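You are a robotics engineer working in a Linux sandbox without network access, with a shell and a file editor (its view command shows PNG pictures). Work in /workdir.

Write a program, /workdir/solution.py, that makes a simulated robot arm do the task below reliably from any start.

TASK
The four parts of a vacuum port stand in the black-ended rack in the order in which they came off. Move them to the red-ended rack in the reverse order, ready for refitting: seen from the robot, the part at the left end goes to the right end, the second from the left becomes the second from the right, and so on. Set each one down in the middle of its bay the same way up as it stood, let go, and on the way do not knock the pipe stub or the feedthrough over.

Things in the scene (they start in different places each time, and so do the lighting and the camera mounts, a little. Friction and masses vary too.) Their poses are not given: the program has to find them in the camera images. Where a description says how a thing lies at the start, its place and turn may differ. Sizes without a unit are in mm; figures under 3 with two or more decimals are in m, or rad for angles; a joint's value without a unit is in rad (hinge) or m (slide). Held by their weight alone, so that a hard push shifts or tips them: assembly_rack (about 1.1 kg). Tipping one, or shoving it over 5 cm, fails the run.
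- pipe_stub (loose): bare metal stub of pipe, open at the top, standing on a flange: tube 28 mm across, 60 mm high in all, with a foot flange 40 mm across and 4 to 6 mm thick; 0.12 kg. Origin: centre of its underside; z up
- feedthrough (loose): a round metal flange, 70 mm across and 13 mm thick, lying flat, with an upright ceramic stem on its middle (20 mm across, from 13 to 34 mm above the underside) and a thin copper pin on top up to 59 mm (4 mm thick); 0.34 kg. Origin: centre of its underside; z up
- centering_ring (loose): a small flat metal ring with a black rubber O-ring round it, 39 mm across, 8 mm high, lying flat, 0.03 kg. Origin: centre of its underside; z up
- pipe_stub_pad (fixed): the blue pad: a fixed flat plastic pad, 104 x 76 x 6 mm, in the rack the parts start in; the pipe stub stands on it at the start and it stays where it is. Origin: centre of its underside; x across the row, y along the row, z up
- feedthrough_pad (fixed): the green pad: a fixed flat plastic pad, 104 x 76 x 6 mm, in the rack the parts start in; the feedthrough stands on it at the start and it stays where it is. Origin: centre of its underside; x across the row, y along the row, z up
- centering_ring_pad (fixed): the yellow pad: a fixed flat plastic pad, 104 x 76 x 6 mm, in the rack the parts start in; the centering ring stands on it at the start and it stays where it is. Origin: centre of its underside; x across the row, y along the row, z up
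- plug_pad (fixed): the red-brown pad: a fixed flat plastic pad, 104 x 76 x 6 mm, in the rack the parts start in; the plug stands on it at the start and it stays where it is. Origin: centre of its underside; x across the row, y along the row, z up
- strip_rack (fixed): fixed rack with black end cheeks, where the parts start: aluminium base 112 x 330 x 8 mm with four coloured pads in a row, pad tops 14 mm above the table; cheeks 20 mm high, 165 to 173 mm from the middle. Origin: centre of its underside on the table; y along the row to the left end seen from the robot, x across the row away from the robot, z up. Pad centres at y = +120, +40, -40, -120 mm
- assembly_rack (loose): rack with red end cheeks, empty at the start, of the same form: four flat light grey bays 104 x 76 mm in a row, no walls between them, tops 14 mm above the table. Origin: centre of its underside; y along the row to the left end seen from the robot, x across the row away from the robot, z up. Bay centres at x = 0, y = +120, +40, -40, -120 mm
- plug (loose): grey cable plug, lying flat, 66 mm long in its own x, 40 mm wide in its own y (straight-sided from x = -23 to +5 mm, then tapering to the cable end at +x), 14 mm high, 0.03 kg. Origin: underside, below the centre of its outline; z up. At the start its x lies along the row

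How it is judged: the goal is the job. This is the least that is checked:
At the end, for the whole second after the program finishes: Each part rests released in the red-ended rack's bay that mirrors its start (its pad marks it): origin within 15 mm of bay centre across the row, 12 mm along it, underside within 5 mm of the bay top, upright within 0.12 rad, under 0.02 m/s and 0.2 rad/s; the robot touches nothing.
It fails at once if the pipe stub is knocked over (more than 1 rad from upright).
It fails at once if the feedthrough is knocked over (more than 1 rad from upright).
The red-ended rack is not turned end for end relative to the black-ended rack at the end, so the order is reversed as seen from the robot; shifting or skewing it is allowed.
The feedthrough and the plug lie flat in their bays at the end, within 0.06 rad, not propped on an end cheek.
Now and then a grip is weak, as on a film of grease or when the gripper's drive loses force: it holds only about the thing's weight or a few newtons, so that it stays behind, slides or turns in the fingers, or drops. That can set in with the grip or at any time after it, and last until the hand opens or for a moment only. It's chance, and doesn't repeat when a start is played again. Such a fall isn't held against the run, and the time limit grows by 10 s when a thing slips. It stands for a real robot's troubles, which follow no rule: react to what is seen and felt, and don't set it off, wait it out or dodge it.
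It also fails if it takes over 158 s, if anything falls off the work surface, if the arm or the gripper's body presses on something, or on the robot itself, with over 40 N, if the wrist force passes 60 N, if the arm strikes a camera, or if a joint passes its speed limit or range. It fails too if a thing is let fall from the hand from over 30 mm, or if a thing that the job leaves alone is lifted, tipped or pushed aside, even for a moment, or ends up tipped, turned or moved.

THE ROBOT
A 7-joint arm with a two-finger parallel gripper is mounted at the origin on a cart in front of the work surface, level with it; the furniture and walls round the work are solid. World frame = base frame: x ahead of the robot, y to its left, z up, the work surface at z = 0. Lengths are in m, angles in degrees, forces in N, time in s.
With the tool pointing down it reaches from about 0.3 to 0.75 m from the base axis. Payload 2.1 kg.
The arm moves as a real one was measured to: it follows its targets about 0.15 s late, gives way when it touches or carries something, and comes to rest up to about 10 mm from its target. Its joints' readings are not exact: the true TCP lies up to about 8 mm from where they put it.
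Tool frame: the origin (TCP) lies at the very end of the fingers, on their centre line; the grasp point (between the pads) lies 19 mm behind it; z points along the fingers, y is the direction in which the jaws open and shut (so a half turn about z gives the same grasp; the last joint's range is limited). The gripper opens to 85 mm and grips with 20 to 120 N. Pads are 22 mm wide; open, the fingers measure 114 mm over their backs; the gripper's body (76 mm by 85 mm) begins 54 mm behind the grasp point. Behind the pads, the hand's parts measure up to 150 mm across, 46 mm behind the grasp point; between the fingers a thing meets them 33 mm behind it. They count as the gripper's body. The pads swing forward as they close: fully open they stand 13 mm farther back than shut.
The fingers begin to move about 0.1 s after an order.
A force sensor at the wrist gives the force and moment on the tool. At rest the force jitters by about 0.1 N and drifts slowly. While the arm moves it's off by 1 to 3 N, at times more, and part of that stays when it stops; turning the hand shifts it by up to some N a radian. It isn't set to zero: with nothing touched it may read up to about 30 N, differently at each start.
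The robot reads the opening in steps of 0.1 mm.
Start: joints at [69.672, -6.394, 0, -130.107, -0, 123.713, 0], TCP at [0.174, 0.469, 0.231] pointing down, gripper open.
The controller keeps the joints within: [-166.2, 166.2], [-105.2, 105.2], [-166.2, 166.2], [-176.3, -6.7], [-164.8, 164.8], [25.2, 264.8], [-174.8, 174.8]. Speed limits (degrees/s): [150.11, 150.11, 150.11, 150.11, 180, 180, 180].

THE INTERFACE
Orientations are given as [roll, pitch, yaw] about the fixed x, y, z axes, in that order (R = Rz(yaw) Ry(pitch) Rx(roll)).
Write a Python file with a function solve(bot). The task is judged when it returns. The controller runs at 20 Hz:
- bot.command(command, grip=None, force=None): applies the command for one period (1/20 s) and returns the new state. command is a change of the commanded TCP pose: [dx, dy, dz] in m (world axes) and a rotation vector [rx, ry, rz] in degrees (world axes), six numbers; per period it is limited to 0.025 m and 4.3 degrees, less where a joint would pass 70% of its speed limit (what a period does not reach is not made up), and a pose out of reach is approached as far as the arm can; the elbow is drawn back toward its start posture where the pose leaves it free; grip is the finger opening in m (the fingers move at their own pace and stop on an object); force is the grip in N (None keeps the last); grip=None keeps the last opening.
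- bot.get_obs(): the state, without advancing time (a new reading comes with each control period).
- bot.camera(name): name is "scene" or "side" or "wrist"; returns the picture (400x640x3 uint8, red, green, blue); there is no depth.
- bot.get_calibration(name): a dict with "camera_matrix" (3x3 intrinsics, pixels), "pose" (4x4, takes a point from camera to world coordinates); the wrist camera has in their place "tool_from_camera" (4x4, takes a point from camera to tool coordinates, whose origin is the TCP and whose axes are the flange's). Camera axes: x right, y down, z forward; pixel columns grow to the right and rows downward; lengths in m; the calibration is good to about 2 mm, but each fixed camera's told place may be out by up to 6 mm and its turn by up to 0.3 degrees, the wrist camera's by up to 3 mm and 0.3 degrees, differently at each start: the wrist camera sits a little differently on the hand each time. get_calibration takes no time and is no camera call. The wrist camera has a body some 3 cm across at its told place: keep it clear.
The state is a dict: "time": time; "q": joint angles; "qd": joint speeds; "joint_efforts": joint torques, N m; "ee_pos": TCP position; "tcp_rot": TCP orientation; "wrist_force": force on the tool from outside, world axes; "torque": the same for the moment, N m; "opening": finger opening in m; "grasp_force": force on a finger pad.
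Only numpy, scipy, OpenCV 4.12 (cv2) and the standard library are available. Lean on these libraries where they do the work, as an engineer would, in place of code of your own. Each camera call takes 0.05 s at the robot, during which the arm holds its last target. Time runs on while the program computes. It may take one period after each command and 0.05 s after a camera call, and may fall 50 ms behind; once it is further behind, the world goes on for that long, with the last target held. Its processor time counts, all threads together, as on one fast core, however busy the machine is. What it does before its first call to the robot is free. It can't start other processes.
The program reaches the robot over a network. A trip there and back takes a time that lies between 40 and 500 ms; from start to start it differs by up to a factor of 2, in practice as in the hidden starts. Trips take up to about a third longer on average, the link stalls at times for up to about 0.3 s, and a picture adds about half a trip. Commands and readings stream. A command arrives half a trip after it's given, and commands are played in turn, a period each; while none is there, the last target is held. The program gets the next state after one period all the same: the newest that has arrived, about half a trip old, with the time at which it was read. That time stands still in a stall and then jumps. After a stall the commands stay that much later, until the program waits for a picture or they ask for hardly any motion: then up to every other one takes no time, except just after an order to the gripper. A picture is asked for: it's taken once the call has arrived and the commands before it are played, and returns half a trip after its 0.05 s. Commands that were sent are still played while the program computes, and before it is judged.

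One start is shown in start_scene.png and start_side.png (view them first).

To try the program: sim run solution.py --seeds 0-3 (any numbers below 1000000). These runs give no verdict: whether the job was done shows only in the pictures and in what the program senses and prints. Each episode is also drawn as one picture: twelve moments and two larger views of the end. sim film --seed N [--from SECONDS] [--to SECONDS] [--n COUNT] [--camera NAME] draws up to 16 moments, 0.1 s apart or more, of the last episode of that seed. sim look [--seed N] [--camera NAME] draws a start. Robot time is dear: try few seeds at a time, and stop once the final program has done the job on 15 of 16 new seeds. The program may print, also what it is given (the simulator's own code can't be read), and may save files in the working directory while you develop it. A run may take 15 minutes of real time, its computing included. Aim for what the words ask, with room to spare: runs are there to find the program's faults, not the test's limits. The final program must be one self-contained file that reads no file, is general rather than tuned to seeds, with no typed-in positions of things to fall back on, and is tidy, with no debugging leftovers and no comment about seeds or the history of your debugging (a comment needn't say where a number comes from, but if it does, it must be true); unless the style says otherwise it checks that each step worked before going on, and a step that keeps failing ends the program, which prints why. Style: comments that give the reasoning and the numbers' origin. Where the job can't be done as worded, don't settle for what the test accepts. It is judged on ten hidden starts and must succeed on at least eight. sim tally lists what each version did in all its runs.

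View /workdir/start_scene.png

View /workdir/start_side.png

```bash
cd /workdir; ls -la; sim --help; sim run --help; sim look --help; sim film --help; nproc; python3 -c "import cv2,scipy;print(cv2.__version__,scipy.__version__)"
```

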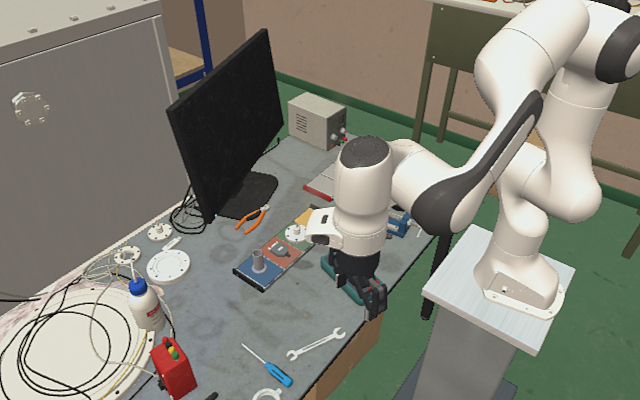

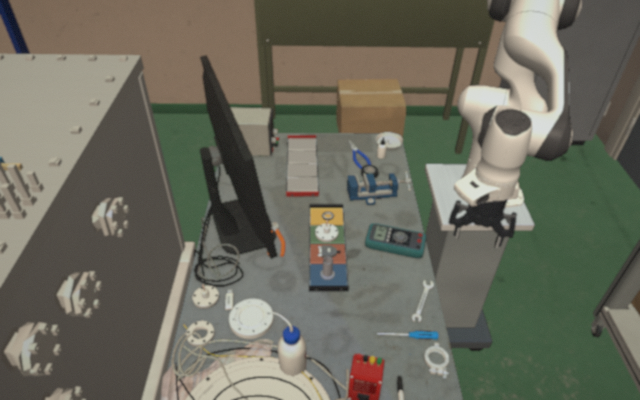

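```text
total 700
drwxr-xr-x  3 agent agent   4096 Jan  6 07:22 .
drwxr-xr-x 23 root  root    4096 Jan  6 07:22 ..
drwxr-xr-x  2 agent agent   4096 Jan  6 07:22 pics
-rw-r--r--  1 agent agent 353178 Jan  1  1970 start_scene.png
-rw-r--r--  1 agent agent 345889 Jan  1  1970 start_side.png
usage: sim [-h] {run,look,film,tally} ...

positional arguments:
  {run,look,film,tally}

options:
  -h, --help            show this help message and exit
usage: sim run [-h] [--seeds SEEDS] [--film] program

positional arguments:
  program

options:
  -h, --help     show this help message and exit
  --seeds SEEDS
  --film
usage: sim look [-h] [--seed SEED] [--camera CAMERA]

options:
  -h, --help       show this help message and exit
  --seed SEED
  --camera CAMERA
usage: sim film [-h] [--seed SEED] [--from START] [--to STOP] [--n N]
                [--camera CAMERA]

options:
  -h, --help       show this help message and exit
  --seed SEED
  --from START
  --to STOP
  --n N
  --camera CAMERA
4
4.12.0 1.16.1
```

```bash
cd /workdir; for s in 0 1 2 3 4 5; do sim look --seed $s; done; sim look --seed 0 --camera wrist; ls pics
```

```text
picture: /workdir/pics/look_1.png
picture: /workdir/pics/look_2.png
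picture: /workdir/pics/look_3.png
picture: /workdir/pics/look_4.png
picture: /workdir/pics/look_5.png
picture: /workdir/pics/look_6.png
picture: /workdir/pics/look_7.png
look_1.png
look_2.png
look_3.png
look_4.png
look_5.png
look_6.png
look_7.png
```

```bash
cd /workdir; for s in 0 1 2 3 4 5; do sim look --seed $s --camera side; done; python3 -c "
import cv2,numpy as np
I=[cv2.imread(f'pics/look_{i}.png') for i in range(1,14)]
print([i.shape for i in I])
cv2.imwrite('a.png',np.vstack([np.hstack(I[i:i+2]) for i in (0,2,4)]))
cv2.imwrite('b.png',np.vstack([np.hstack(I[i:i+2]) for i in (7,9,11)]))
"
```

View /workdir/a.png

View /workdir/b.png

View /workdir/pics/look_7.png

```text
picture: /workdir/pics/look_8.png
picture: /workdir/pics/look_9.png
picture: /workdir/pics/look_10.png
picture: /workdir/pics/look_11.png
picture: /workdir/pics/look_12.png
picture: /workdir/pics/look_13.png
[(400, 640, 3), (400, 640, 3), (400, 640, 3), (400, 640, 3), (400, 640, 3), (400, 640, 3), (400, 640, 3), (400, 640, 3), (400, 640, 3), (400, 640, 3), (400, 640, 3), (400, 640, 3), (400, 640, 3)]
```

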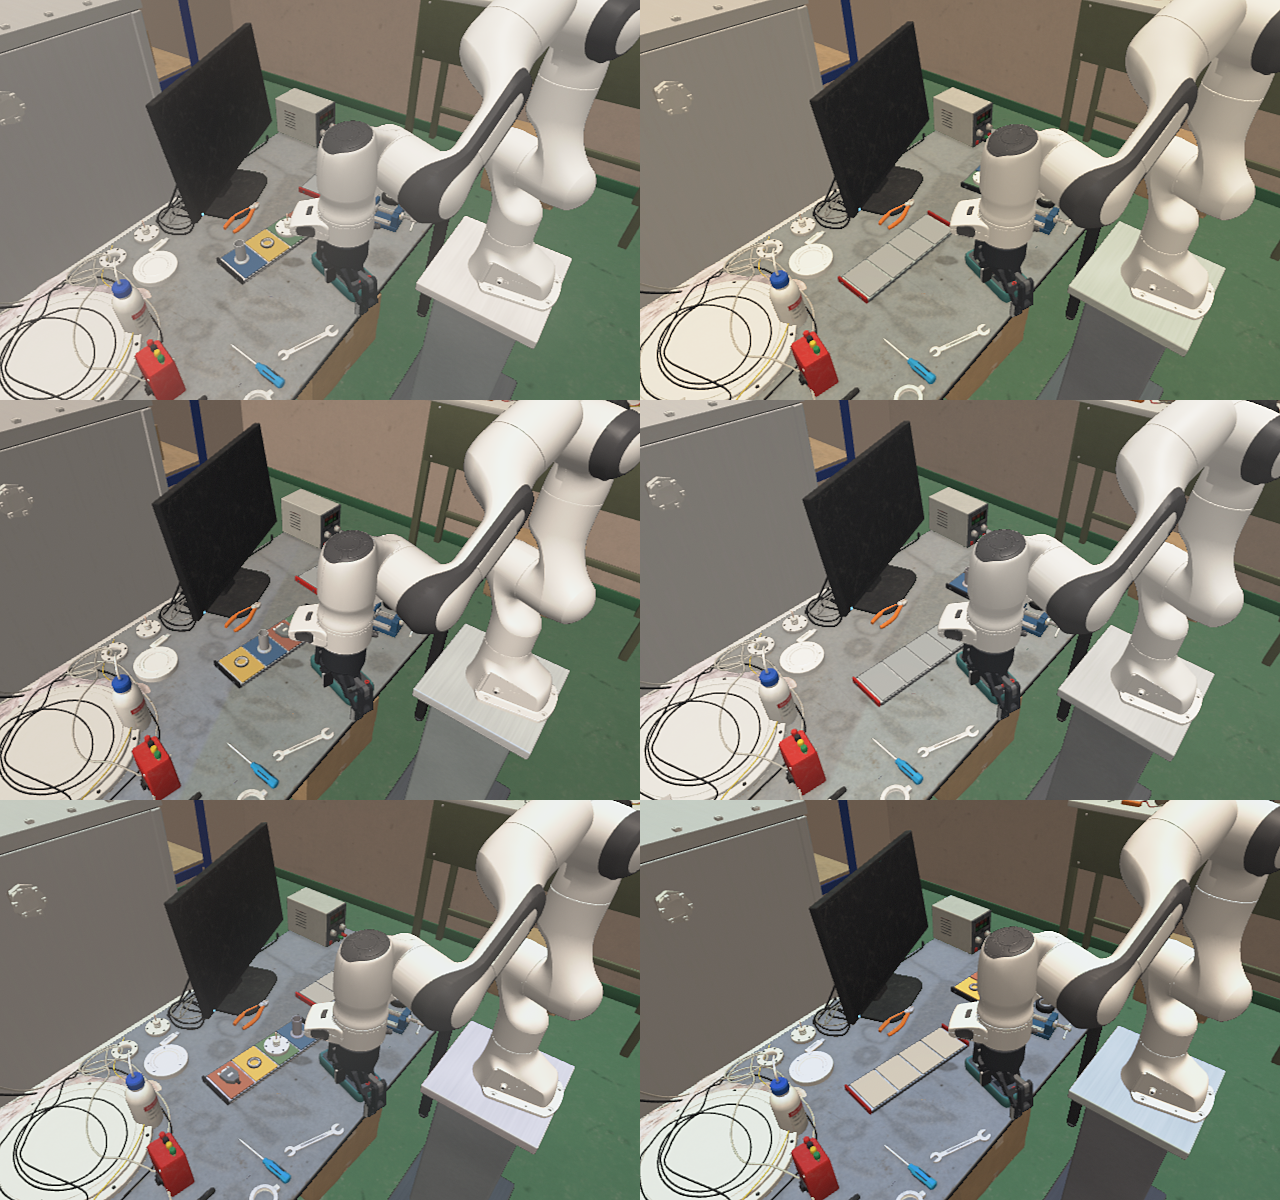

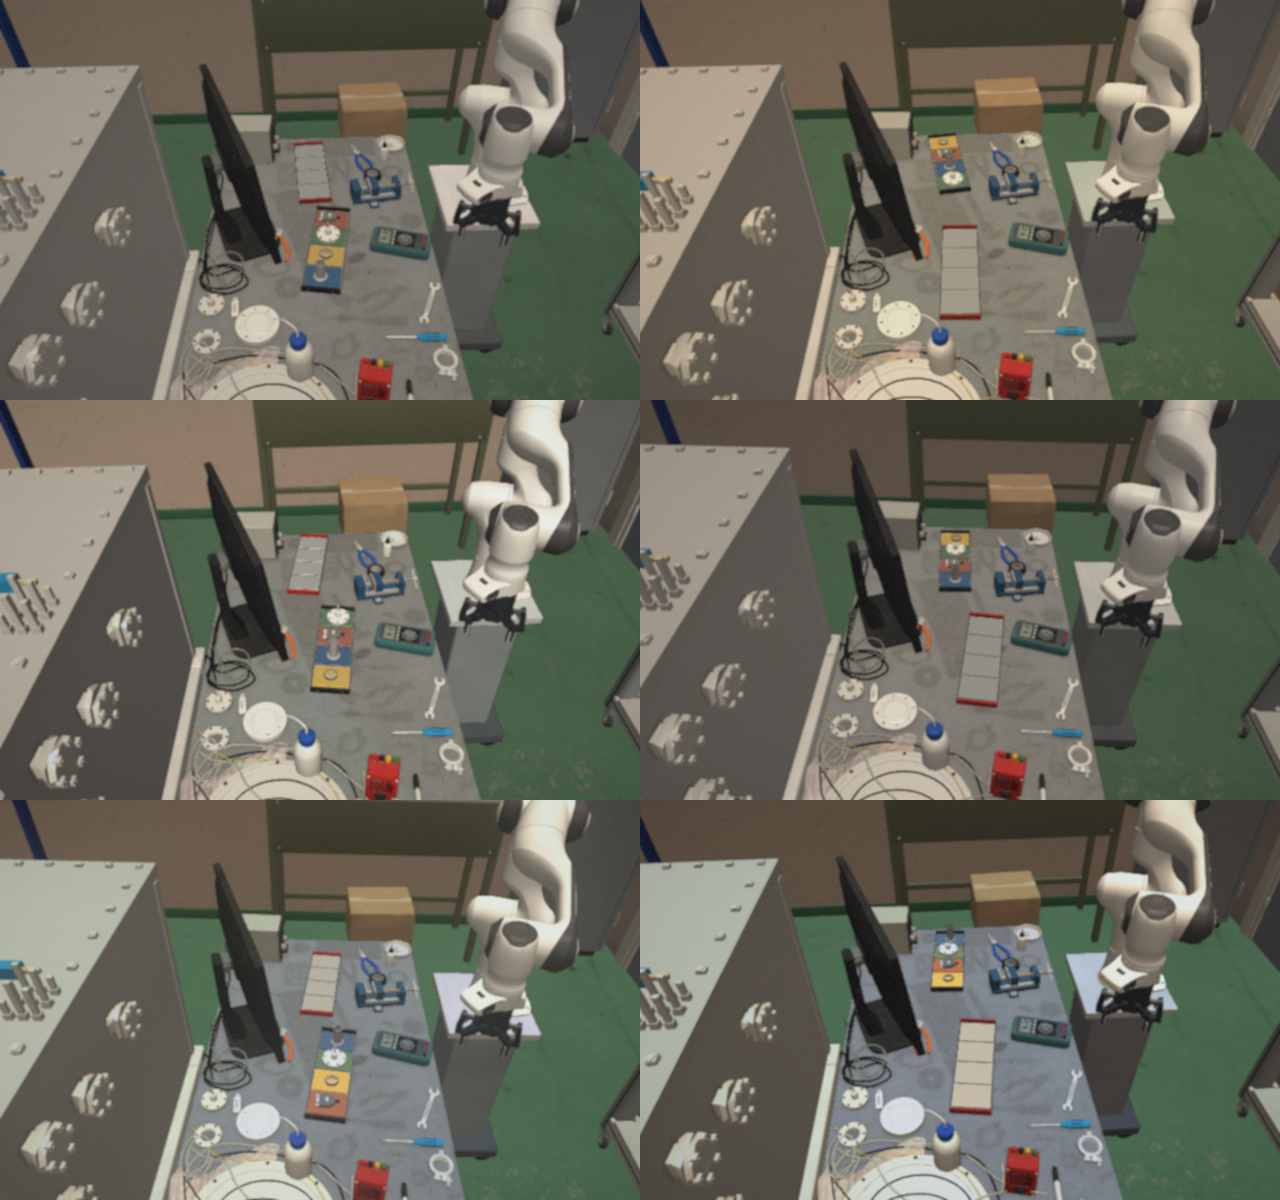

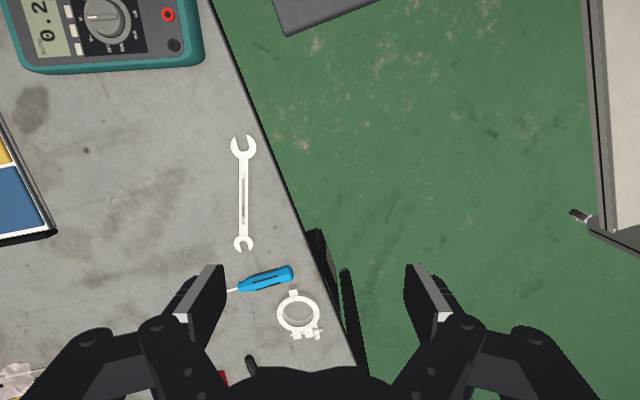

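```bash
cd /workdir; mkdir -p d; cat > p0.py <<'E'
import numpy as np, pickle, time
np.set_printoptions(precision=4,suppress=True)
def solve(bot):
    o=bot.get_obs(); print(o)
    D={}
    for n in ('scene','side','wrist'):
        c=bot.get_calibration(n); print(n,c); D[n]=(bot.camera(n),c); print(bot.get_obs()['time'])
    pickle.dump(D,open('d/p0.pkl','wb'))
E
sim run p0.py --seeds 0
```

```text
seed 0: ran (1.82 s)
  peaks (forces smoothed over 0.04 s; joint_speed as a share of its limit): {'wrist_N': 0.04, 'joint_speed': 0.0}
  printed:
    {'time': 0.0, 'q': array([  69.6703,   -6.4364,    0.0027, -130.1599,   -0.    ,  123.7028,
              0.0026]), 'qd': array([-0.0952, -0.0517, -0.0826, -0.0062,  0.0407,  0.1536,  0.0209]), 'joint_efforts': array([ -0.0177, -26.7319,  -0.09  ,  22.9251,   0.6604,   2.4246,
            -0.0122]), 'ee_pos': array([0.1736, 0.4685, 0.2313]), 'tcp_rot': array([179.9997,   0.0207,  69.6703]), 'wrist_force': array([  3.7639,   7.3184, -12.2638]), 'torque': array([ 0.1808, -0.2323, -0.0851]), 'grasp_force': 0.0, 'opening': 0.085386}
    scene {'camera_matrix': array([[454.8879,   0.    , 311.9578],
           [  0.    , 454.8879, 198.7367],
           [  0.    ,   0.    ,   1.    ]]), 'pose': array([[-0.8032, -0.3681,  0.4684, -0.1112],
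           [-0.5953,  0.523 , -0.6099,  0.9158],
           [-0.0204, -0.7687, -0.6392,  0.9108],
           [ 0.    ,  0.    ,  0.    ,  1.    ]])}
    0.125
    side {'camera_matrix': array([[490.6575,   0.    , 322.0807],
           [  0.    , 490.6575, 199.8014],
           [  0.    ,   0.    ,   1.    ]]), 'pose': array([[-0.9997,  0.0226, -0.0117,  0.5608],
           [ 0.0236,  0.6526, -0.7573,  1.2872],
           [-0.0095, -0.7574, -0.6529,  1.0795],
           [ 0.    ,  0.    ,  0.    ,  1.    ]])}
    0.2667
    wrist {'camera_matrix': array([[309.5763,   0.    , 321.6686],
           [  0.    , 309.5763, 200.7234],
           [  0.    ,   0.    ,   1.    ]]), 'tool_from_camera': array([[-0.0004,  0.9492,  0.3146, -0.0816],
           [-1.    ,  0.    , -0.0012, -0.0051],
           [-0.0011, -0.3146,  0.9492, -0.143 ],
           [ 0.    ,  0.    ,  0.    ,  1.    ]])}
    0.4833
1 run
```

```bash
cd /workdir; cat > t0.py <<'E'
import pickle,numpy as np,cv2
D=pickle.load(open('d/p0.pkl','rb'))
def ray(n,uv):
    c=D[n][1]; d=c['pose'][:3,:3]@np.linalg.solve(c['camera_matrix'],[*uv,1]); return c['pose'][:3,3],d/np.linalg.norm(d)
def tri(a,b):
    A=0;B=0
    for o,d in (ray('scene',a),ray('side',b)):
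        M=np.eye(3)-np.outer(d,d);A=A+M;B=B+M@o
    return np.linalg.solve(A,B).round(3)
print(tri((249,22),(205,65)),tri((153,97),(240,172)),tri((201,214),(276,260)))
out=[]
for n in('side','scene'):
    im,c=D[n];T=np.linalg.inv(c['pose']);P=c['camera_matrix']@T[:3]
    # row: x from .95 down, col: y from .7
    A=np.array([[0,-.001,.9],[-.001,0,.65],[0,0,.014],[0,0,1]])
    o=cv2.warpPerspective(im,P@A,(1300,700),flags=cv2.INTER_CUBIC|cv2.WARP_INVERSE_MAP)
    out.append(o)
cv2.imwrite('a.png',np.vstack(out)[...,::-1])
E
python3 t0.py
```

View /workdir/a.png

```text
[ 0.882 -0.086  0.441] [0.731 0.401 0.428] [0.675 0.383 0.105]
```

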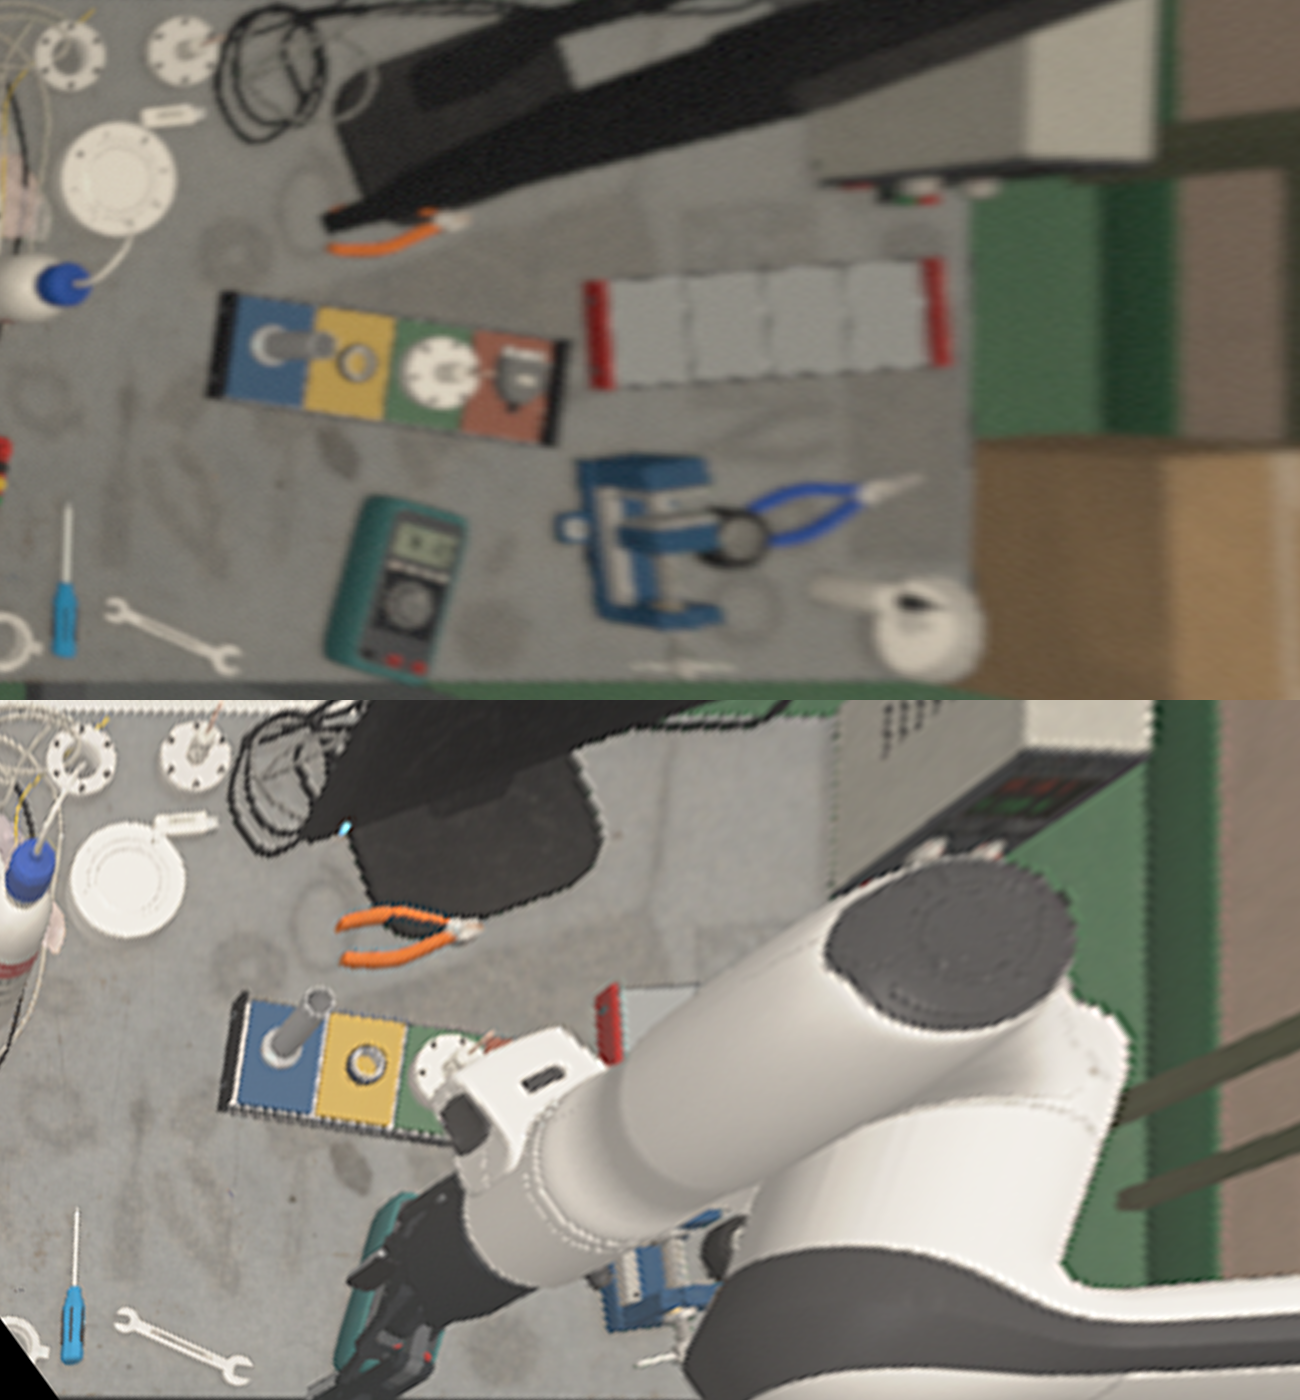

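```bash
cd /workdir; cat > p1.py <<'E'
import numpy as np, pickle, time, os
from scipy.spatial.transform import Rotation as Ro
def solve(bot):
    o=bot.get_obs(); L=[];S=[]
    cal={n:bot.get_calibration(n) for n in ('scene','side','wrist')}
    side=bot.camera('side'); scene=bot.camera('scene')
    st=dict(p=np.array(o['ee_pos']),yaw=o['tcp_rot'][2],n=0)
    def step(p,yaw,grip=None):
        o=bot.command([*(p-st['p']),0,0,yaw-st['yaw']],grip=grip); st['p']=p;st['yaw']=yaw;st['n']+=1
        L.append((p,yaw,o));return o
    def go(p,yaw,v=.25,hold=20):
        p=np.array(p);p0,y0=st['p'],st['yaw']
        n=int(20*max(.5,1.57*np.linalg.norm(p-p0)/v,1.57*abs(yaw-y0)/70))
        for i in range(1,n+1):
            s=.5-.5*np.cos(np.pi*i/n);step(p0+s*(p-p0),y0+s*(yaw-y0))
        for i in range(hold):o=step(p,yaw)
    def snap():
        im=bot.camera('wrist');S.append((im,bot.get_obs()))
    for y in (.27,.08,-.13):
        go([.55,y,.2],90);snap()
    for y in (-.2,-.05,.14,.22,.30,.38):
        go([.54,y,.10],90,hold=14);snap()
    go([.42,.42,.10],90,hold=0)
    step(st['p'],90,grip=0.0)
    go([.42,.42,.02],90); snap()
    if os.path.exists('d/touch'):
        for d in ([.002,0,0],[.002,0,0],[-.002,0,0],[-.002,0,0],[-.002,0,0]): go(st['p']+d,90,hold=6)
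        f0=L[-1][2]['wrist_force'][2]
        for i in range(90):
            o=step(st['p']-[0,0,.0005],90)
            if o['wrist_force'][2]-f0>12:break
        for i in range(10):step(st['p'],90)
        for i in range(30):step(st['p']+[0,0,.0005],90)
    k=len([f for f in os.listdir('d') if f.startswith('p1_')])
    pickle.dump(dict(cal=cal,side=side,scene=scene,L=L,S=S),open(f'd/p1_{k}.pkl','wb'))
E
touch d/touch; sim run p1.py --seeds 0; rm d/touch;  sim run p1.py --seeds 5
python3 -c "
import pickle,numpy as np,cv2
for k in (0,1):
  D=pickle.load(open(f'd/p1_{k}.pkl','rb'))
  I=[s[0][...,::-1] for s in D['S']]
  cv2.imwrite(f'a{k}.png',np.vstack([np.hstack(I[i:i+3]) for i in (0,3,6)]))
import matplotlib
"
```

View /workdir/a0.png

View /workdir/a1.png

```text
seed 0: ran (32.22 s)
  peaks (forces smoothed over 0.04 s; joint_speed as a share of its limit): {'wrist_N': 17.0, 'joint_speed': 0.22}
seed 0 drawn, picture: /workdir/pics/film_2_0.png
1 run
seed 5: ran (23.81 s)
  peaks (forces smoothed over 0.04 s; joint_speed as a share of its limit): {'wrist_N': 2.38, 'joint_speed': 0.22}
seed 5 drawn, picture: /workdir/pics/film_3_5.png
1 run
Traceback (most recent call last):
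  File "<string>", line 7, in <module>
    import matplotlib
ModuleNotFoundError: No module named 'matplotlib'
```

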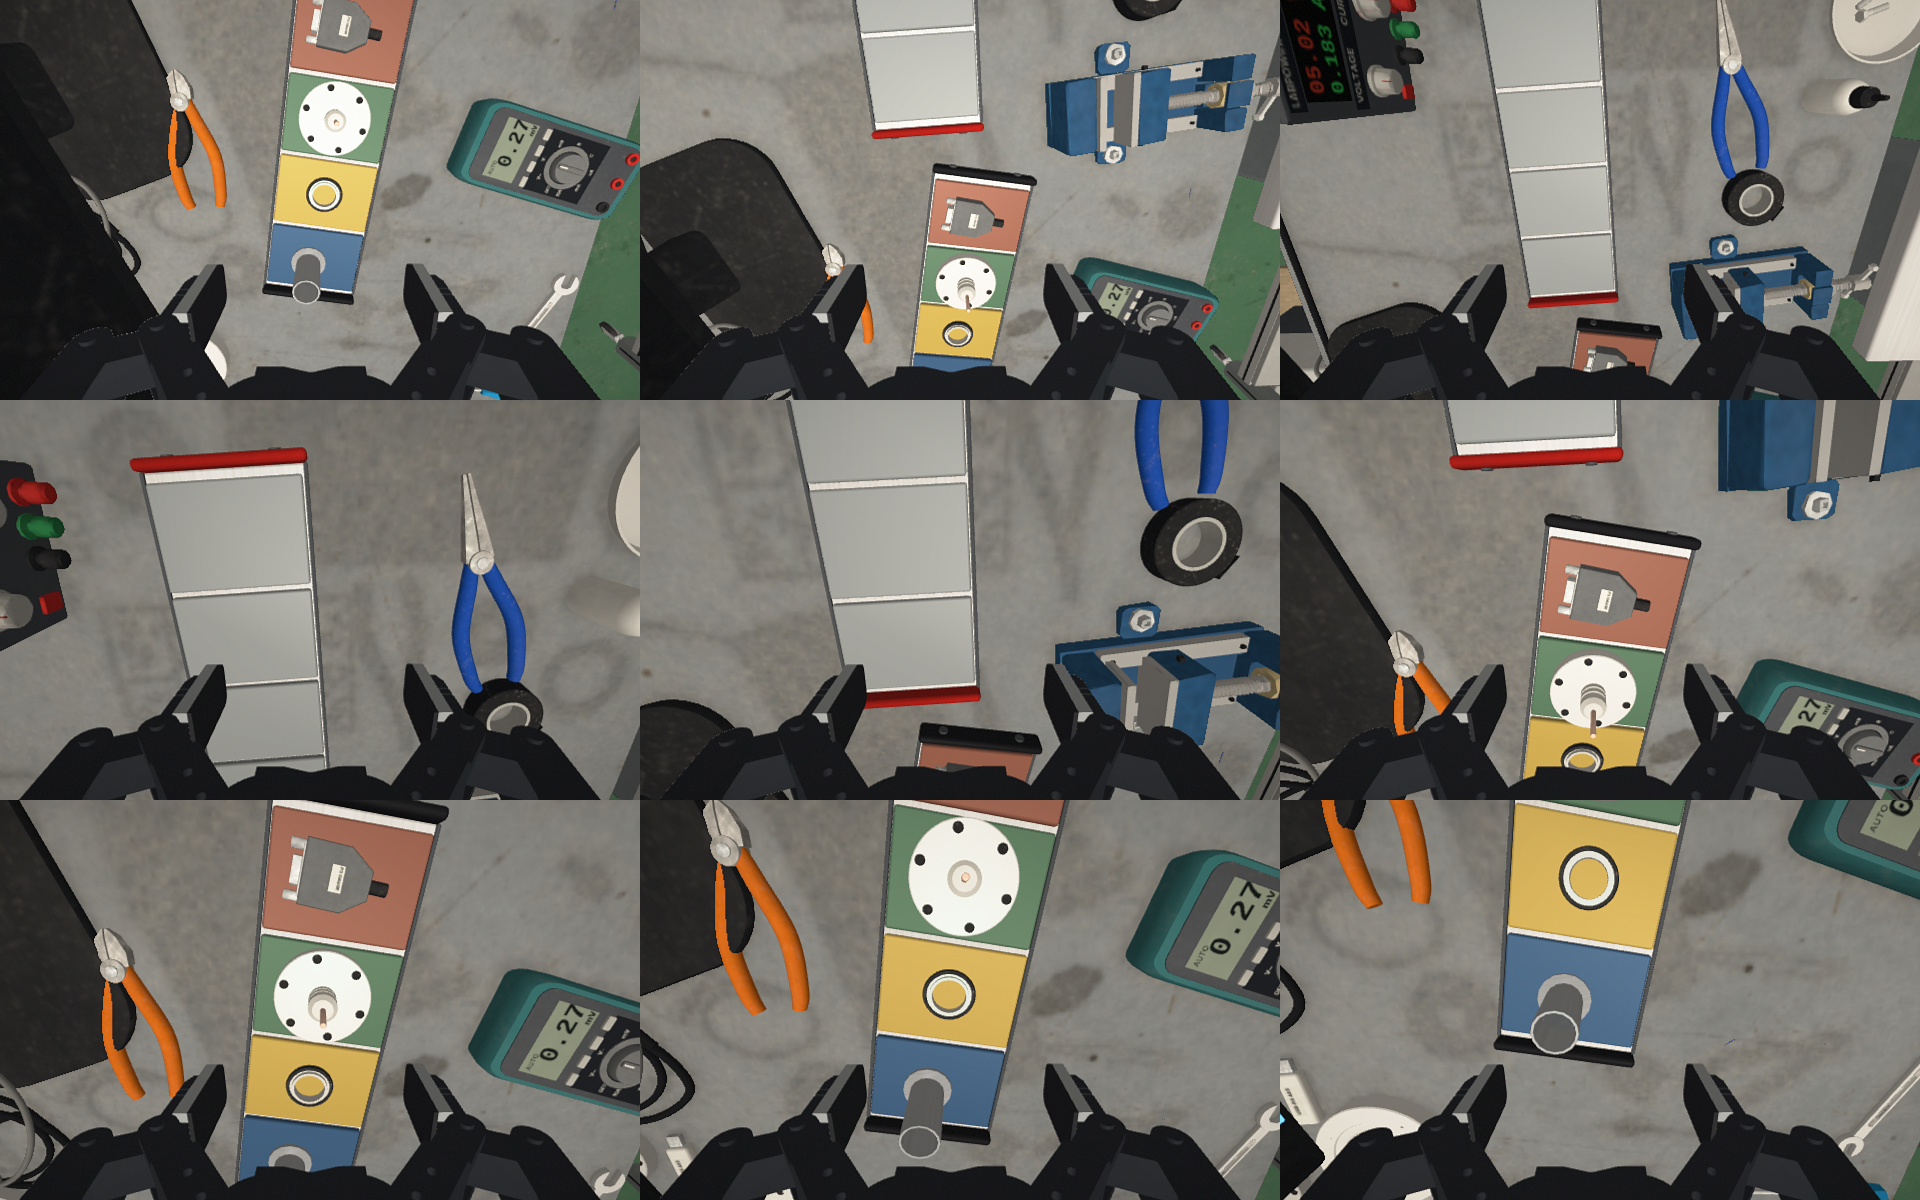

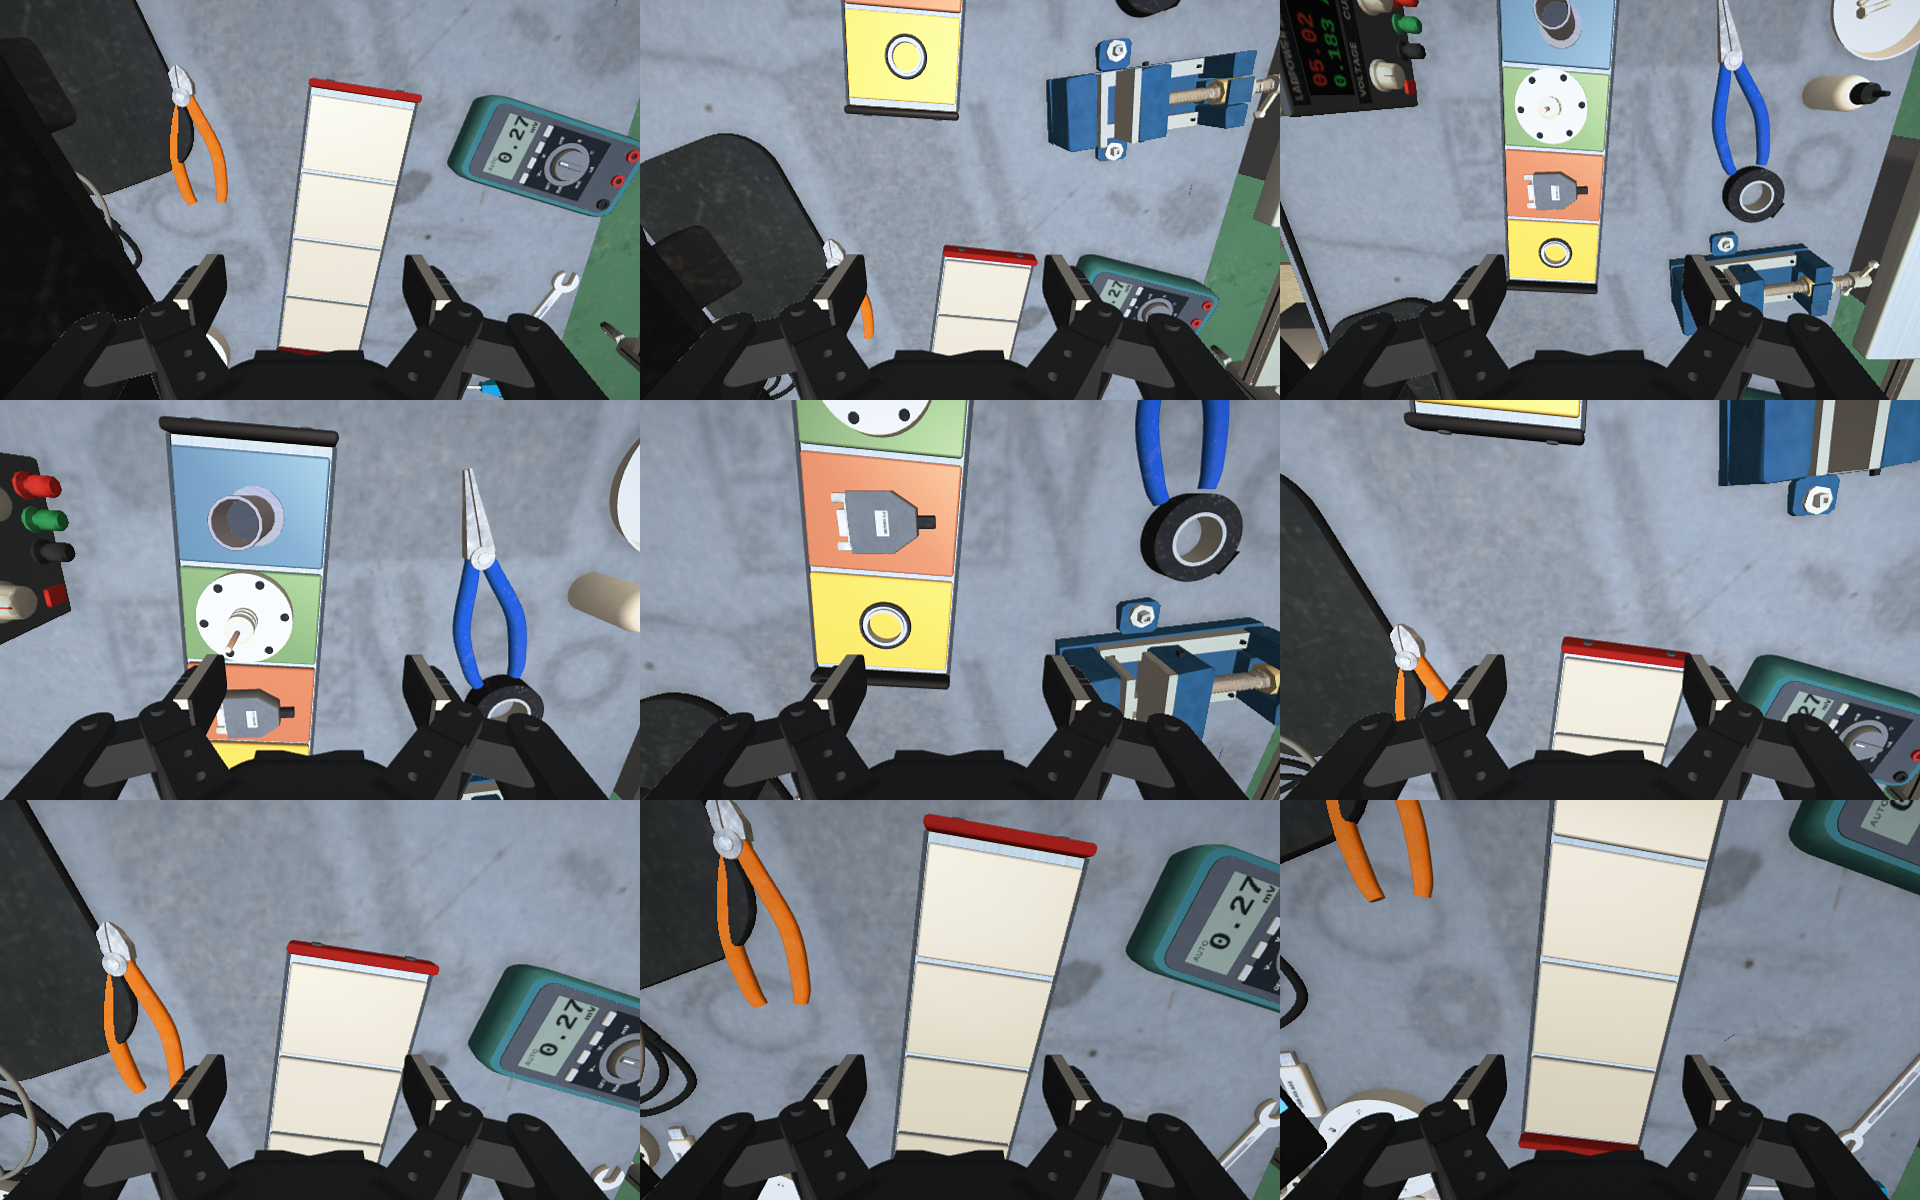

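```bash
cd /workdir; python3 -c "
import pickle,numpy as np,cv2
np.set_printoptions(precision=1,suppress=True,linewidth=200)
D=pickle.load(open('d/p1_0.pkl','rb'))
L=D['L']
for i,(p,y,o) in enumerate(L):
  if i%5==0 and i<130 or i>400 and i%3==0: print(i,round(o['time'],2),p*1000,(o['ee_pos']-p)*1000,o['tcp_rot'],o['wrist_force'],o['opening'],o['grasp_force'])
for k in (0,1):
  D=pickle.load(open(f'd/p1_{k}.pkl','rb'))
  for im,o in D['S']: print(round(o['time'],2),o['ee_pos']*1000,o['tcp_rot'],o['wrist_force'],np.abs(o['qd']).max())
  print(D['cal']['wrist'])
"
```

```text
0 0.35 [173.9 468.4 231.2] [-0.3  0.2  0. ] [-180.     0.    69.7] [  3.8   7.4 -12.2] 0.085386 0.0
5 0.58 [185.3 462.3 230.3] [-11.7   6.2   1. ] [-180.     0.    69.7] [  3.3   7.5 -12.4] 0.085386 0.0
10 0.85 [212.2 448.2 228. ] [-26.8  14.6   2. ] [-179.9    0.2   69.5] [  3.3   7.  -12.1] 0.085386 0.0
15 1.1 [252.1 427.1 224.7] [-41.3  22.1   2.8] [-179.6    0.5   70.4] [  3.2   7.7 -12.5] 0.085386 0.0
20 1.33 [301.5 401.1 220.6] [-54.   26.8   4.7] [-179.3    0.6   72. ] [  2.5   7.8 -12.6] 0.085386 0.0
25 1.59 [356.2 372.2 216.1] [-60.6  24.8   6.9] [-179.1    0.5   74.5] [  3.    8.2 -11.7] 0.085386 0.0
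30 1.84 [411.4 343.1 211.5] [-63.2  23.5   6.6] [-179.3    0.1   77.4] [  3.6   7.4 -12.5] 0.085386 0.0
35 2.1 [462.3 316.3 207.3] [-56.5  18.8   6.6] [-179.9    0.3   80.7] [  3.1   7.4 -11.5] 0.085386 0.0
40 2.35 [504.4 294.1 203.8] [-47.   13.4   5.8] [179.4   0.6  83.8] [  3.4   7.4 -12.6] 0.085386 0.0
45 2.59 [534.  278.4 201.3] [-34.7   9.2   4.1] [179.    0.5  86.2] [  2.6   7.1 -12.1] 0.085386 0.0
50 2.85 [548.7 270.7 200.1] [-15.4   1.7   1.7] [178.5   0.4  88. ] [  3.5   6.6 -11.9] 0.085386 0.0
55 3.09 [550. 270. 200.] [-0.7 -3.6 -0.2] [178.4   0.4  89.1] [  3.4   7.8 -12.2] 0.085386 0.0
60 3.35 [550. 270. 200.] [ 0.7 -1.9 -0.4] [178.6   0.3  89.4] [  2.8   7.1 -12.1] 0.085386 0.0
65 3.6 [550. 270. 200.] [ 0.5 -1.1 -0.6] [178.8   0.1  89.4] [  2.7   7.4 -12.4] 0.085386 0.0
70 3.85 [550. 270. 200.] [ 0.4 -0.4 -0.8] [178.9  -0.1  89.5] [  3.    7.3 -12.3] 0.085386 0.0
75 4.31 [550.  262.1 200. ] [ 0.1  8.5 -1. ] [179.1  -0.4  89.5] [  3.    7.3 -12.4] 0.085386 0.0
80 4.56 [550.  218.7 200. ] [ 2.7 44.3 -1.4] [179.3  -0.4  89.2] [  3.    9.  -12.4] 0.085386 0.0
85 4.8 [550.  155.7 200. ] [ 9.3 65.3 -6.3] [-179.9   -0.1   88.8] [  2.9   7.7 -13.2] 0.085386 0.0
90 5.05 [550.  101.3 200. ] [ 7.9 52.1 -3.9] [-179.1   -0.    88.4] [  3.1   6.7 -12.5] 0.085386 0.0
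95 5.28 [550.  80. 200.] [ 2.7 21.8 -2.4] [-178.6   -0.2   88.5] [  3.5   6.1 -12.5] 0.085386 0.0
100 5.54 [550.  80. 200.] [-0.1  0.4 -2.4] [-178.4   -0.4   88.7] [  3.    6.8 -12.1] 0.085386 0.0
105 5.81 [550.  80. 200.] [-0.6  3.6 -2.8] [-178.4   -0.4   89.2] [  3.1   7.6 -12.2] 0.085386 0.0
110 6.05 [550.  80. 200.] [-0.4  2.6 -2.9] [-178.4   -0.4   89.1] [  3.    7.3 -12.2] 0.085386 0.0
115 6.3 [550.  80. 200.] [-0.4  2.9 -3.1] [-178.4   -0.4   89.2] [  3.    7.3 -12.3] 0.085386 0.0
120 6.76 [550.   61.4 200. ] [-0.3 21.  -3.2] [-178.4   -0.4   89.2] [  2.9   7.7 -12.1] 0.085386 0.0
125 7.01 [550.   12.2 200. ] [ 0.7 50.6 -3.4] [-178.4   -0.2   88.9] [  2.9   8.3 -11.8] 0.085386 0.0
402 22.5 [424. 420.  20.] [-3.2 -1.5 -2.5] [-179.4    0.1   90.4] [  2.9   7.5 -12.3] 0.0 0.0
405 22.65 [424. 420.  20.] [-2.7 -1.6 -2.3] [-179.4    0.1   90.3] [  2.7   7.4 -12.2] 0.0 0.0
408 22.78 [424. 420.  20.] [-1.8 -1.7 -1.9] [-179.5    0.    90.3] [  2.9   7.4 -12.4] 0.0 0.0
411 22.95 [423.8 420.   20. ] [-1.  -1.9 -1.8] [-179.6    0.1   90.2] [  2.9   7.6 -12.3] 0.0 0.0
414 23.1 [423. 420.  20.] [-0.3 -1.8 -1.7] [-179.6    0.1   90.3] [  2.8   7.5 -12.3] 0.0 0.0
417 23.25 [422.2 420.   20. ] [ 0.5 -1.8 -1.8] [-179.6    0.1   90.3] [  2.9   7.5 -12.3] 0.0 0.0
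420 23.39 [422. 420.  20.] [ 0.6 -1.7 -1.8] [-179.6    0.1   90.3] [  2.9   7.5 -12.3] 0.0 0.0
423 23.55 [422. 420.  20.] [ 0.2 -1.3 -1.8] [-179.6    0.1   90.4] [  3.    7.5 -12.2] 0.0 0.0
426 23.7 [422. 420.  20.] [-0.1 -0.9 -1.8] [-179.6    0.1   90.4] [  2.8   7.4 -12.2] 0.0 0.0
429 23.81 [421.3 420.   20. ] [ 0.6 -1.1 -1.8] [-179.7    0.2   90.4] [  3.    7.4 -12.3] 0.0 0.0
432 23.99 [420.4 420.   20. ] [ 1.6 -1.2 -1.8] [-179.7    0.2   90.4] [  2.9   7.3 -12.3] 0.0 0.0
435 24.06 [420. 420.  20.] [ 2.  -1.1 -1.8] [-179.7    0.2   90.5] [  2.9   7.4 -12.5] 0.0 0.0
438 24.3 [420. 420.  20.] [ 1.2 -0.3 -1.8] [-179.7    0.2   90.6] [  3.1   7.3 -12.3] 0.0 0.0
441 24.43 [420. 420.  20.] [ 1.2 -0.4 -1.9] [-179.7    0.2   90.6] [  3.1   7.2 -12.2] 0.0 0.0
444 24.59 [419.6 420.   20. ] [ 1.7 -0.5 -1.8] [-179.7    0.2   90.6] [  3.1   7.3 -12.1] 0.0 0.0
447 24.73 [418.7 420.   20. ] [ 2.6 -0.5 -1.8] [-179.7    0.3   90.6] [  2.8   7.3 -12.2] 0.0 0.0
450 24.9 [418. 420.  20.] [ 3.  -0.2 -1.9] [-179.7    0.3   90.6] [  2.9   7.4 -12.3] 0.0 0.0
453 25.05 [418. 420.  20.] [ 2.4  0.1 -2. ] [-179.7    0.3   90.7] [  3.1   7.3 -12.3] 0.0 0.0
456 25.19 [418. 420.  20.] [ 2.   0.1 -2.2] [-179.7    0.3   90.7] [  3.    7.3 -12.4] 0.0 0.0
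459 25.35 [418. 420.  19.] [ 2.   0.  -1.2] [-179.7    0.3   90.7] [  2.8   7.3 -12.3] 0.0 0.0
462 25.5 [418.  420.   17.5] [ 2.1 -0.1  0.2] [-179.7    0.3   90.7] [  3.1   7.4 -12.3] 0.0 0.0
465 25.64 [418. 420.  16.] [ 1.7 -0.6  1.3] [-179.7    0.4   90.7] [  2.9   7.5 -12.3] 0.0 0.0
468 25.78 [418.  420.   14.5] [ 1.  -1.2  2.2] [-179.6    0.5   90.7] [  3.    7.6 -12.2] 0.0 0.0
471 25.78 [418. 420.  13.] [ 1.  -1.2  3.7] [-179.6    0.5   90.7] [  3.    7.6 -12.2] 0.0 0.0
474 26.09 [418.  420.   11.5] [-0.1 -2.5  4.1] [-179.5    0.6   90.7] [  3.    7.3 -12.1] 0.0 0.0
477 26.24 [418. 420.  10.] [-0.3 -2.8  5.4] [-179.5    0.6   90.7] [  2.9   7.4 -12. ] 0.0 0.0
480 26.38 [418.  420.    8.5] [-0.9 -3.4  6.2] [-179.5    0.7   90.7] [  2.9   7.  -12.2] 0.0 0.0
483 26.55 [418. 420.   7.] [-1.5 -4.   6.4] [-179.4    0.8   90.7] [  3.    7.4 -12.3] 0.0 0.0
486 26.68 [418.  420.    5.5] [-2.  -4.4  6.6] [-179.3    0.9   90.8] [  2.8   7.6 -12.1] 0.0 0.0
489 26.84 [418. 420.   4.] [-2.1 -4.6  6.5] [-179.3    0.9   90.8] [  2.6   7.3 -12.1] 0.0 0.0
492 26.92 [418.  420.    2.5] [-2.1 -4.6  7.2] [-179.3    0.9   90.8] [  2.9   7.5 -12.2] 0.0 0.0
495 27.14 [418. 420.   1.] [-2.2 -4.7  6.5] [-179.3    0.9   90.7] [  3.1   7.3 -12.2] 0.0 0.0
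498 27.3 [418.  420.   -0.5] [-2.3 -4.8  6.6] [-179.3    0.9   90.7] [  3.2   7.4 -12.5] 0.0 0.0
501 27.45 [418. 420.  -2.] [-2.4 -4.8  7. ] [-179.3    0.9   90.7] [  3.    7.2 -10.6] 0.0 0.9030493861064315
504 27.6 [418.  420.   -3.5] [-2.3 -4.8  8.4] [-179.3    0.9   90.7] [ 2.   6.4 -9.1] -0.0 1.4016850467992725
507 27.74 [418. 420.  -5.] [-2.3 -4.8  9.9] [-179.3    0.9   90.7] [ 2.   6.4 -8.3] -0.0 1.9182144136291868
510 27.89 [418.  420.   -6.5] [-2.4 -4.8 11.4] [-179.3    0.9   90.7] [ 1.9  6.3 -6.9] -0.0 2.589515799925266
513 28.05 [418. 420.  -8.] [-2.4 -4.9 12.8] [-179.3    0.9   90.7] [ 1.8  6.2 -5.5] -0.0 3.2979854572295153
516 28.2 [418.  420.   -9.5] [-2.4 -4.8 14.3] [-179.3    0.9   90.7] [ 1.6  6.  -4.2] -0.0 4.0232418077494
519 28.34 [418. 420. -11.] [-2.4 -4.9 15.7] [-179.3    0.9   90.7] [ 1.3  5.8 -2.7] -0.0 4.711815304353877
522 28.42 [418.  420.  -12.5] [-2.4 -4.9 17.2] [-179.3    0.9   90.7] [ 1.1  5.7 -1.9] -0.0 5.0776265450440405
525 28.42 [418. 420. -14.] [-2.4 -4.9 18.7] [-179.3    0.9   90.7] [ 1.1  5.7 -1.9] -0.0 5.0776265450440405
528 28.79 [418.  420.  -14.5] [-2.5 -4.9 19.1] [-179.3    0.9   90.7] [0.8 5.1 1.2] -0.0 6.67310457343774
531 28.95 [418.  420.  -14.5] [-2.4 -4.9 19.1] [-179.3    0.9   90.7] [0.5 4.8 2.7] -0.0 7.437195876191254
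534 29.09 [418.  420.  -14.5] [-2.4 -4.9 19. ] [-179.3    0.9   90.7] [0.2 4.6 4.1] -0.0 8.128480394589133
537 29.25 [418. 420. -14.] [-2.5 -4.9 18.5] [-179.3    0.9   90.7] [0.2 4.6 4.2] -0.0 8.136626312916633
540 29.4 [418.  420.  -12.5] [-2.4 -5.  17. ] [-179.3    0.9   90.7] [0.3 4.5 4.2] -0.0 8.15660604617733
543 29.55 [418. 420. -11.] [-2.5 -4.9 15.5] [-179.3    0.9   90.7] [0.2 4.5 4.2] -0.0 8.1795987159785
546 29.7 [418.  420.   -9.5] [-2.5 -4.9 14. ] [-179.3    0.9   90.7] [0.1 4.4 4.2] -0.0 8.197295611062145
549 29.85 [418. 420.  -8.] [-2.5 -4.9 12.5] [-179.3    0.9   90.7] [0.1 4.4 4.2] -0.0 8.214700238349906
552 29.98 [418.  420.   -6.5] [-2.4 -4.9 11. ] [-179.3    0.9   90.7] [0.1 4.3 4.4] -0.0 8.223589749904932
555 30.13 [418. 420.  -5.] [-2.4 -4.9  9.6] [-179.3    0.9   90.7] [-0.   4.3  3.1] -0.0 7.650854849052848
558 30.15 [418.  420.   -3.5] [-2.4 -4.9  8.1] [-179.3    0.9   90.7] [-0.   4.3  3. ] -0.0 7.574484048418526
561 30.44 [418. 420.  -2.] [-2.5 -4.9  6.6] [-179.3    0.9   90.7] [0.2 4.5 1.6] -0.0 6.829831375944195
564 30.6 [418.  420.   -0.5] [-2.4 -4.9  5.1] [-179.3    0.9   90.7] [0.4 4.6 0.2] -0.0 6.145844375951128
4.16 [550.2 270.5 199.1] [179.   -0.4  89.5] [  2.9   7.1 -12.3] 3.156245121133803
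6.51 [549.7  82.9 196.8] [-178.4   -0.4   89.2] [  2.9   7.3 -12.2] 2.8731878793692207
9.03 [ 544.  -126.2  200.5] [-179.4   -0.4   89.4] [  3.    7.3 -12. ] 3.3075117941452286
10.69 [ 535.5 -199.    97.9] [-178.8    0.2   89.7] [  3.1   7.3 -12. ] 2.714357460180405
12.48 [540.3 -45.6  96.5] [-178.7   -1.1   90.5] [  3.1   7.4 -12.2] 0.10692591498018454
14.53 [534.7 140.5 101.5] [-179.5   -0.7   90.4] [  2.8   7.4 -12.1] 1.4858784832833
15.88 [539.3 221.9 100. ] [179.4  -1.2  90.2] [  3.    7.4 -12.3] 0.6858983070130549
17.3 [539.2 301.7  99.8] [179.6  -1.2  90.2] [  2.9   7.3 -12.2] 0.6600773077460914
18.77 [539.  381.4  99.9] [179.7  -1.3  90.3] [  2.9   7.3 -12.2] 0.22333317369054612
21.24 [418.7 420.   17.3] [-179.1   -0.2   90.4] [  3.    7.4 -12.2] 0.879133203173924
{'camera_matrix': array([[309.6,   0. , 321.7],
       [  0. , 309.6, 200.7],
       [  0. ,   0. ,   1. ]]), 'tool_from_camera': array([[-0. ,  0.9,  0.3, -0.1],
       [-1. ,  0. , -0. , -0. ],
       [-0. , -0.3,  0.9, -0.1],
       [ 0. ,  0. ,  0. ,  1. ]])}
4.52 [550.2 270.5 199.1] [179.   -0.4  89.5] [ 1.4 -9.  -1.5] 2.895144788258272
6.94 [549.7  83.  196.8] [-178.4   -0.4   89.3] [ 1.6 -8.9 -1.7] 2.7345441009406053
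9.6 [ 544.  -126.2  200.5] [-179.4   -0.4   89.4] [ 1.6 -9.  -1.5] 3.209828600768172
11.34 [ 536.1 -198.9   97.9] [-178.9    0.2   89.7] [ 1.6 -8.9 -1.7] 2.2104925472085264
13.2 [540.4 -45.6  96.6] [-178.7   -1.1   90.5] [ 1.6 -8.9 -1.6] 0.10087972516279153
15.4 [534.7 140.5 101.5] [-179.5   -0.7   90.4] [ 1.4 -8.9 -1.6] 0.8136510948990067
16.9 [539.3 221.9 100. ] [179.4  -1.2  90.2] [ 1.5 -8.9 -1.6] 0.7710150334872193
18.37 [539.2 301.8  99.9] [179.6  -1.2  90.2] [ 1.4 -8.9 -1.6] 1.0093014770444095
19.84 [539.1 381.4  99.9] [179.7  -1.3  90.3] [ 1.6 -9.  -1.6] 0.2346469670327398
22.41 [418.7 420.   17.4] [-179.1   -0.2   90.4] [ 1.6 -8.8 -1.6] 0.9031130949620682
{'camera_matrix': array([[309.6,   0. , 321.7],
       [  0. , 309.6, 200.7],
       [  0. ,   0. ,   1. ]]), 'tool_from_camera': array([[-0. ,  0.9,  0.3, -0.1],
       [-1. ,  0. , -0. , -0. ],
       [-0. , -0.3,  0.9, -0.1],
       [ 0. ,  0. ,  0. ,  1. ]])}
```

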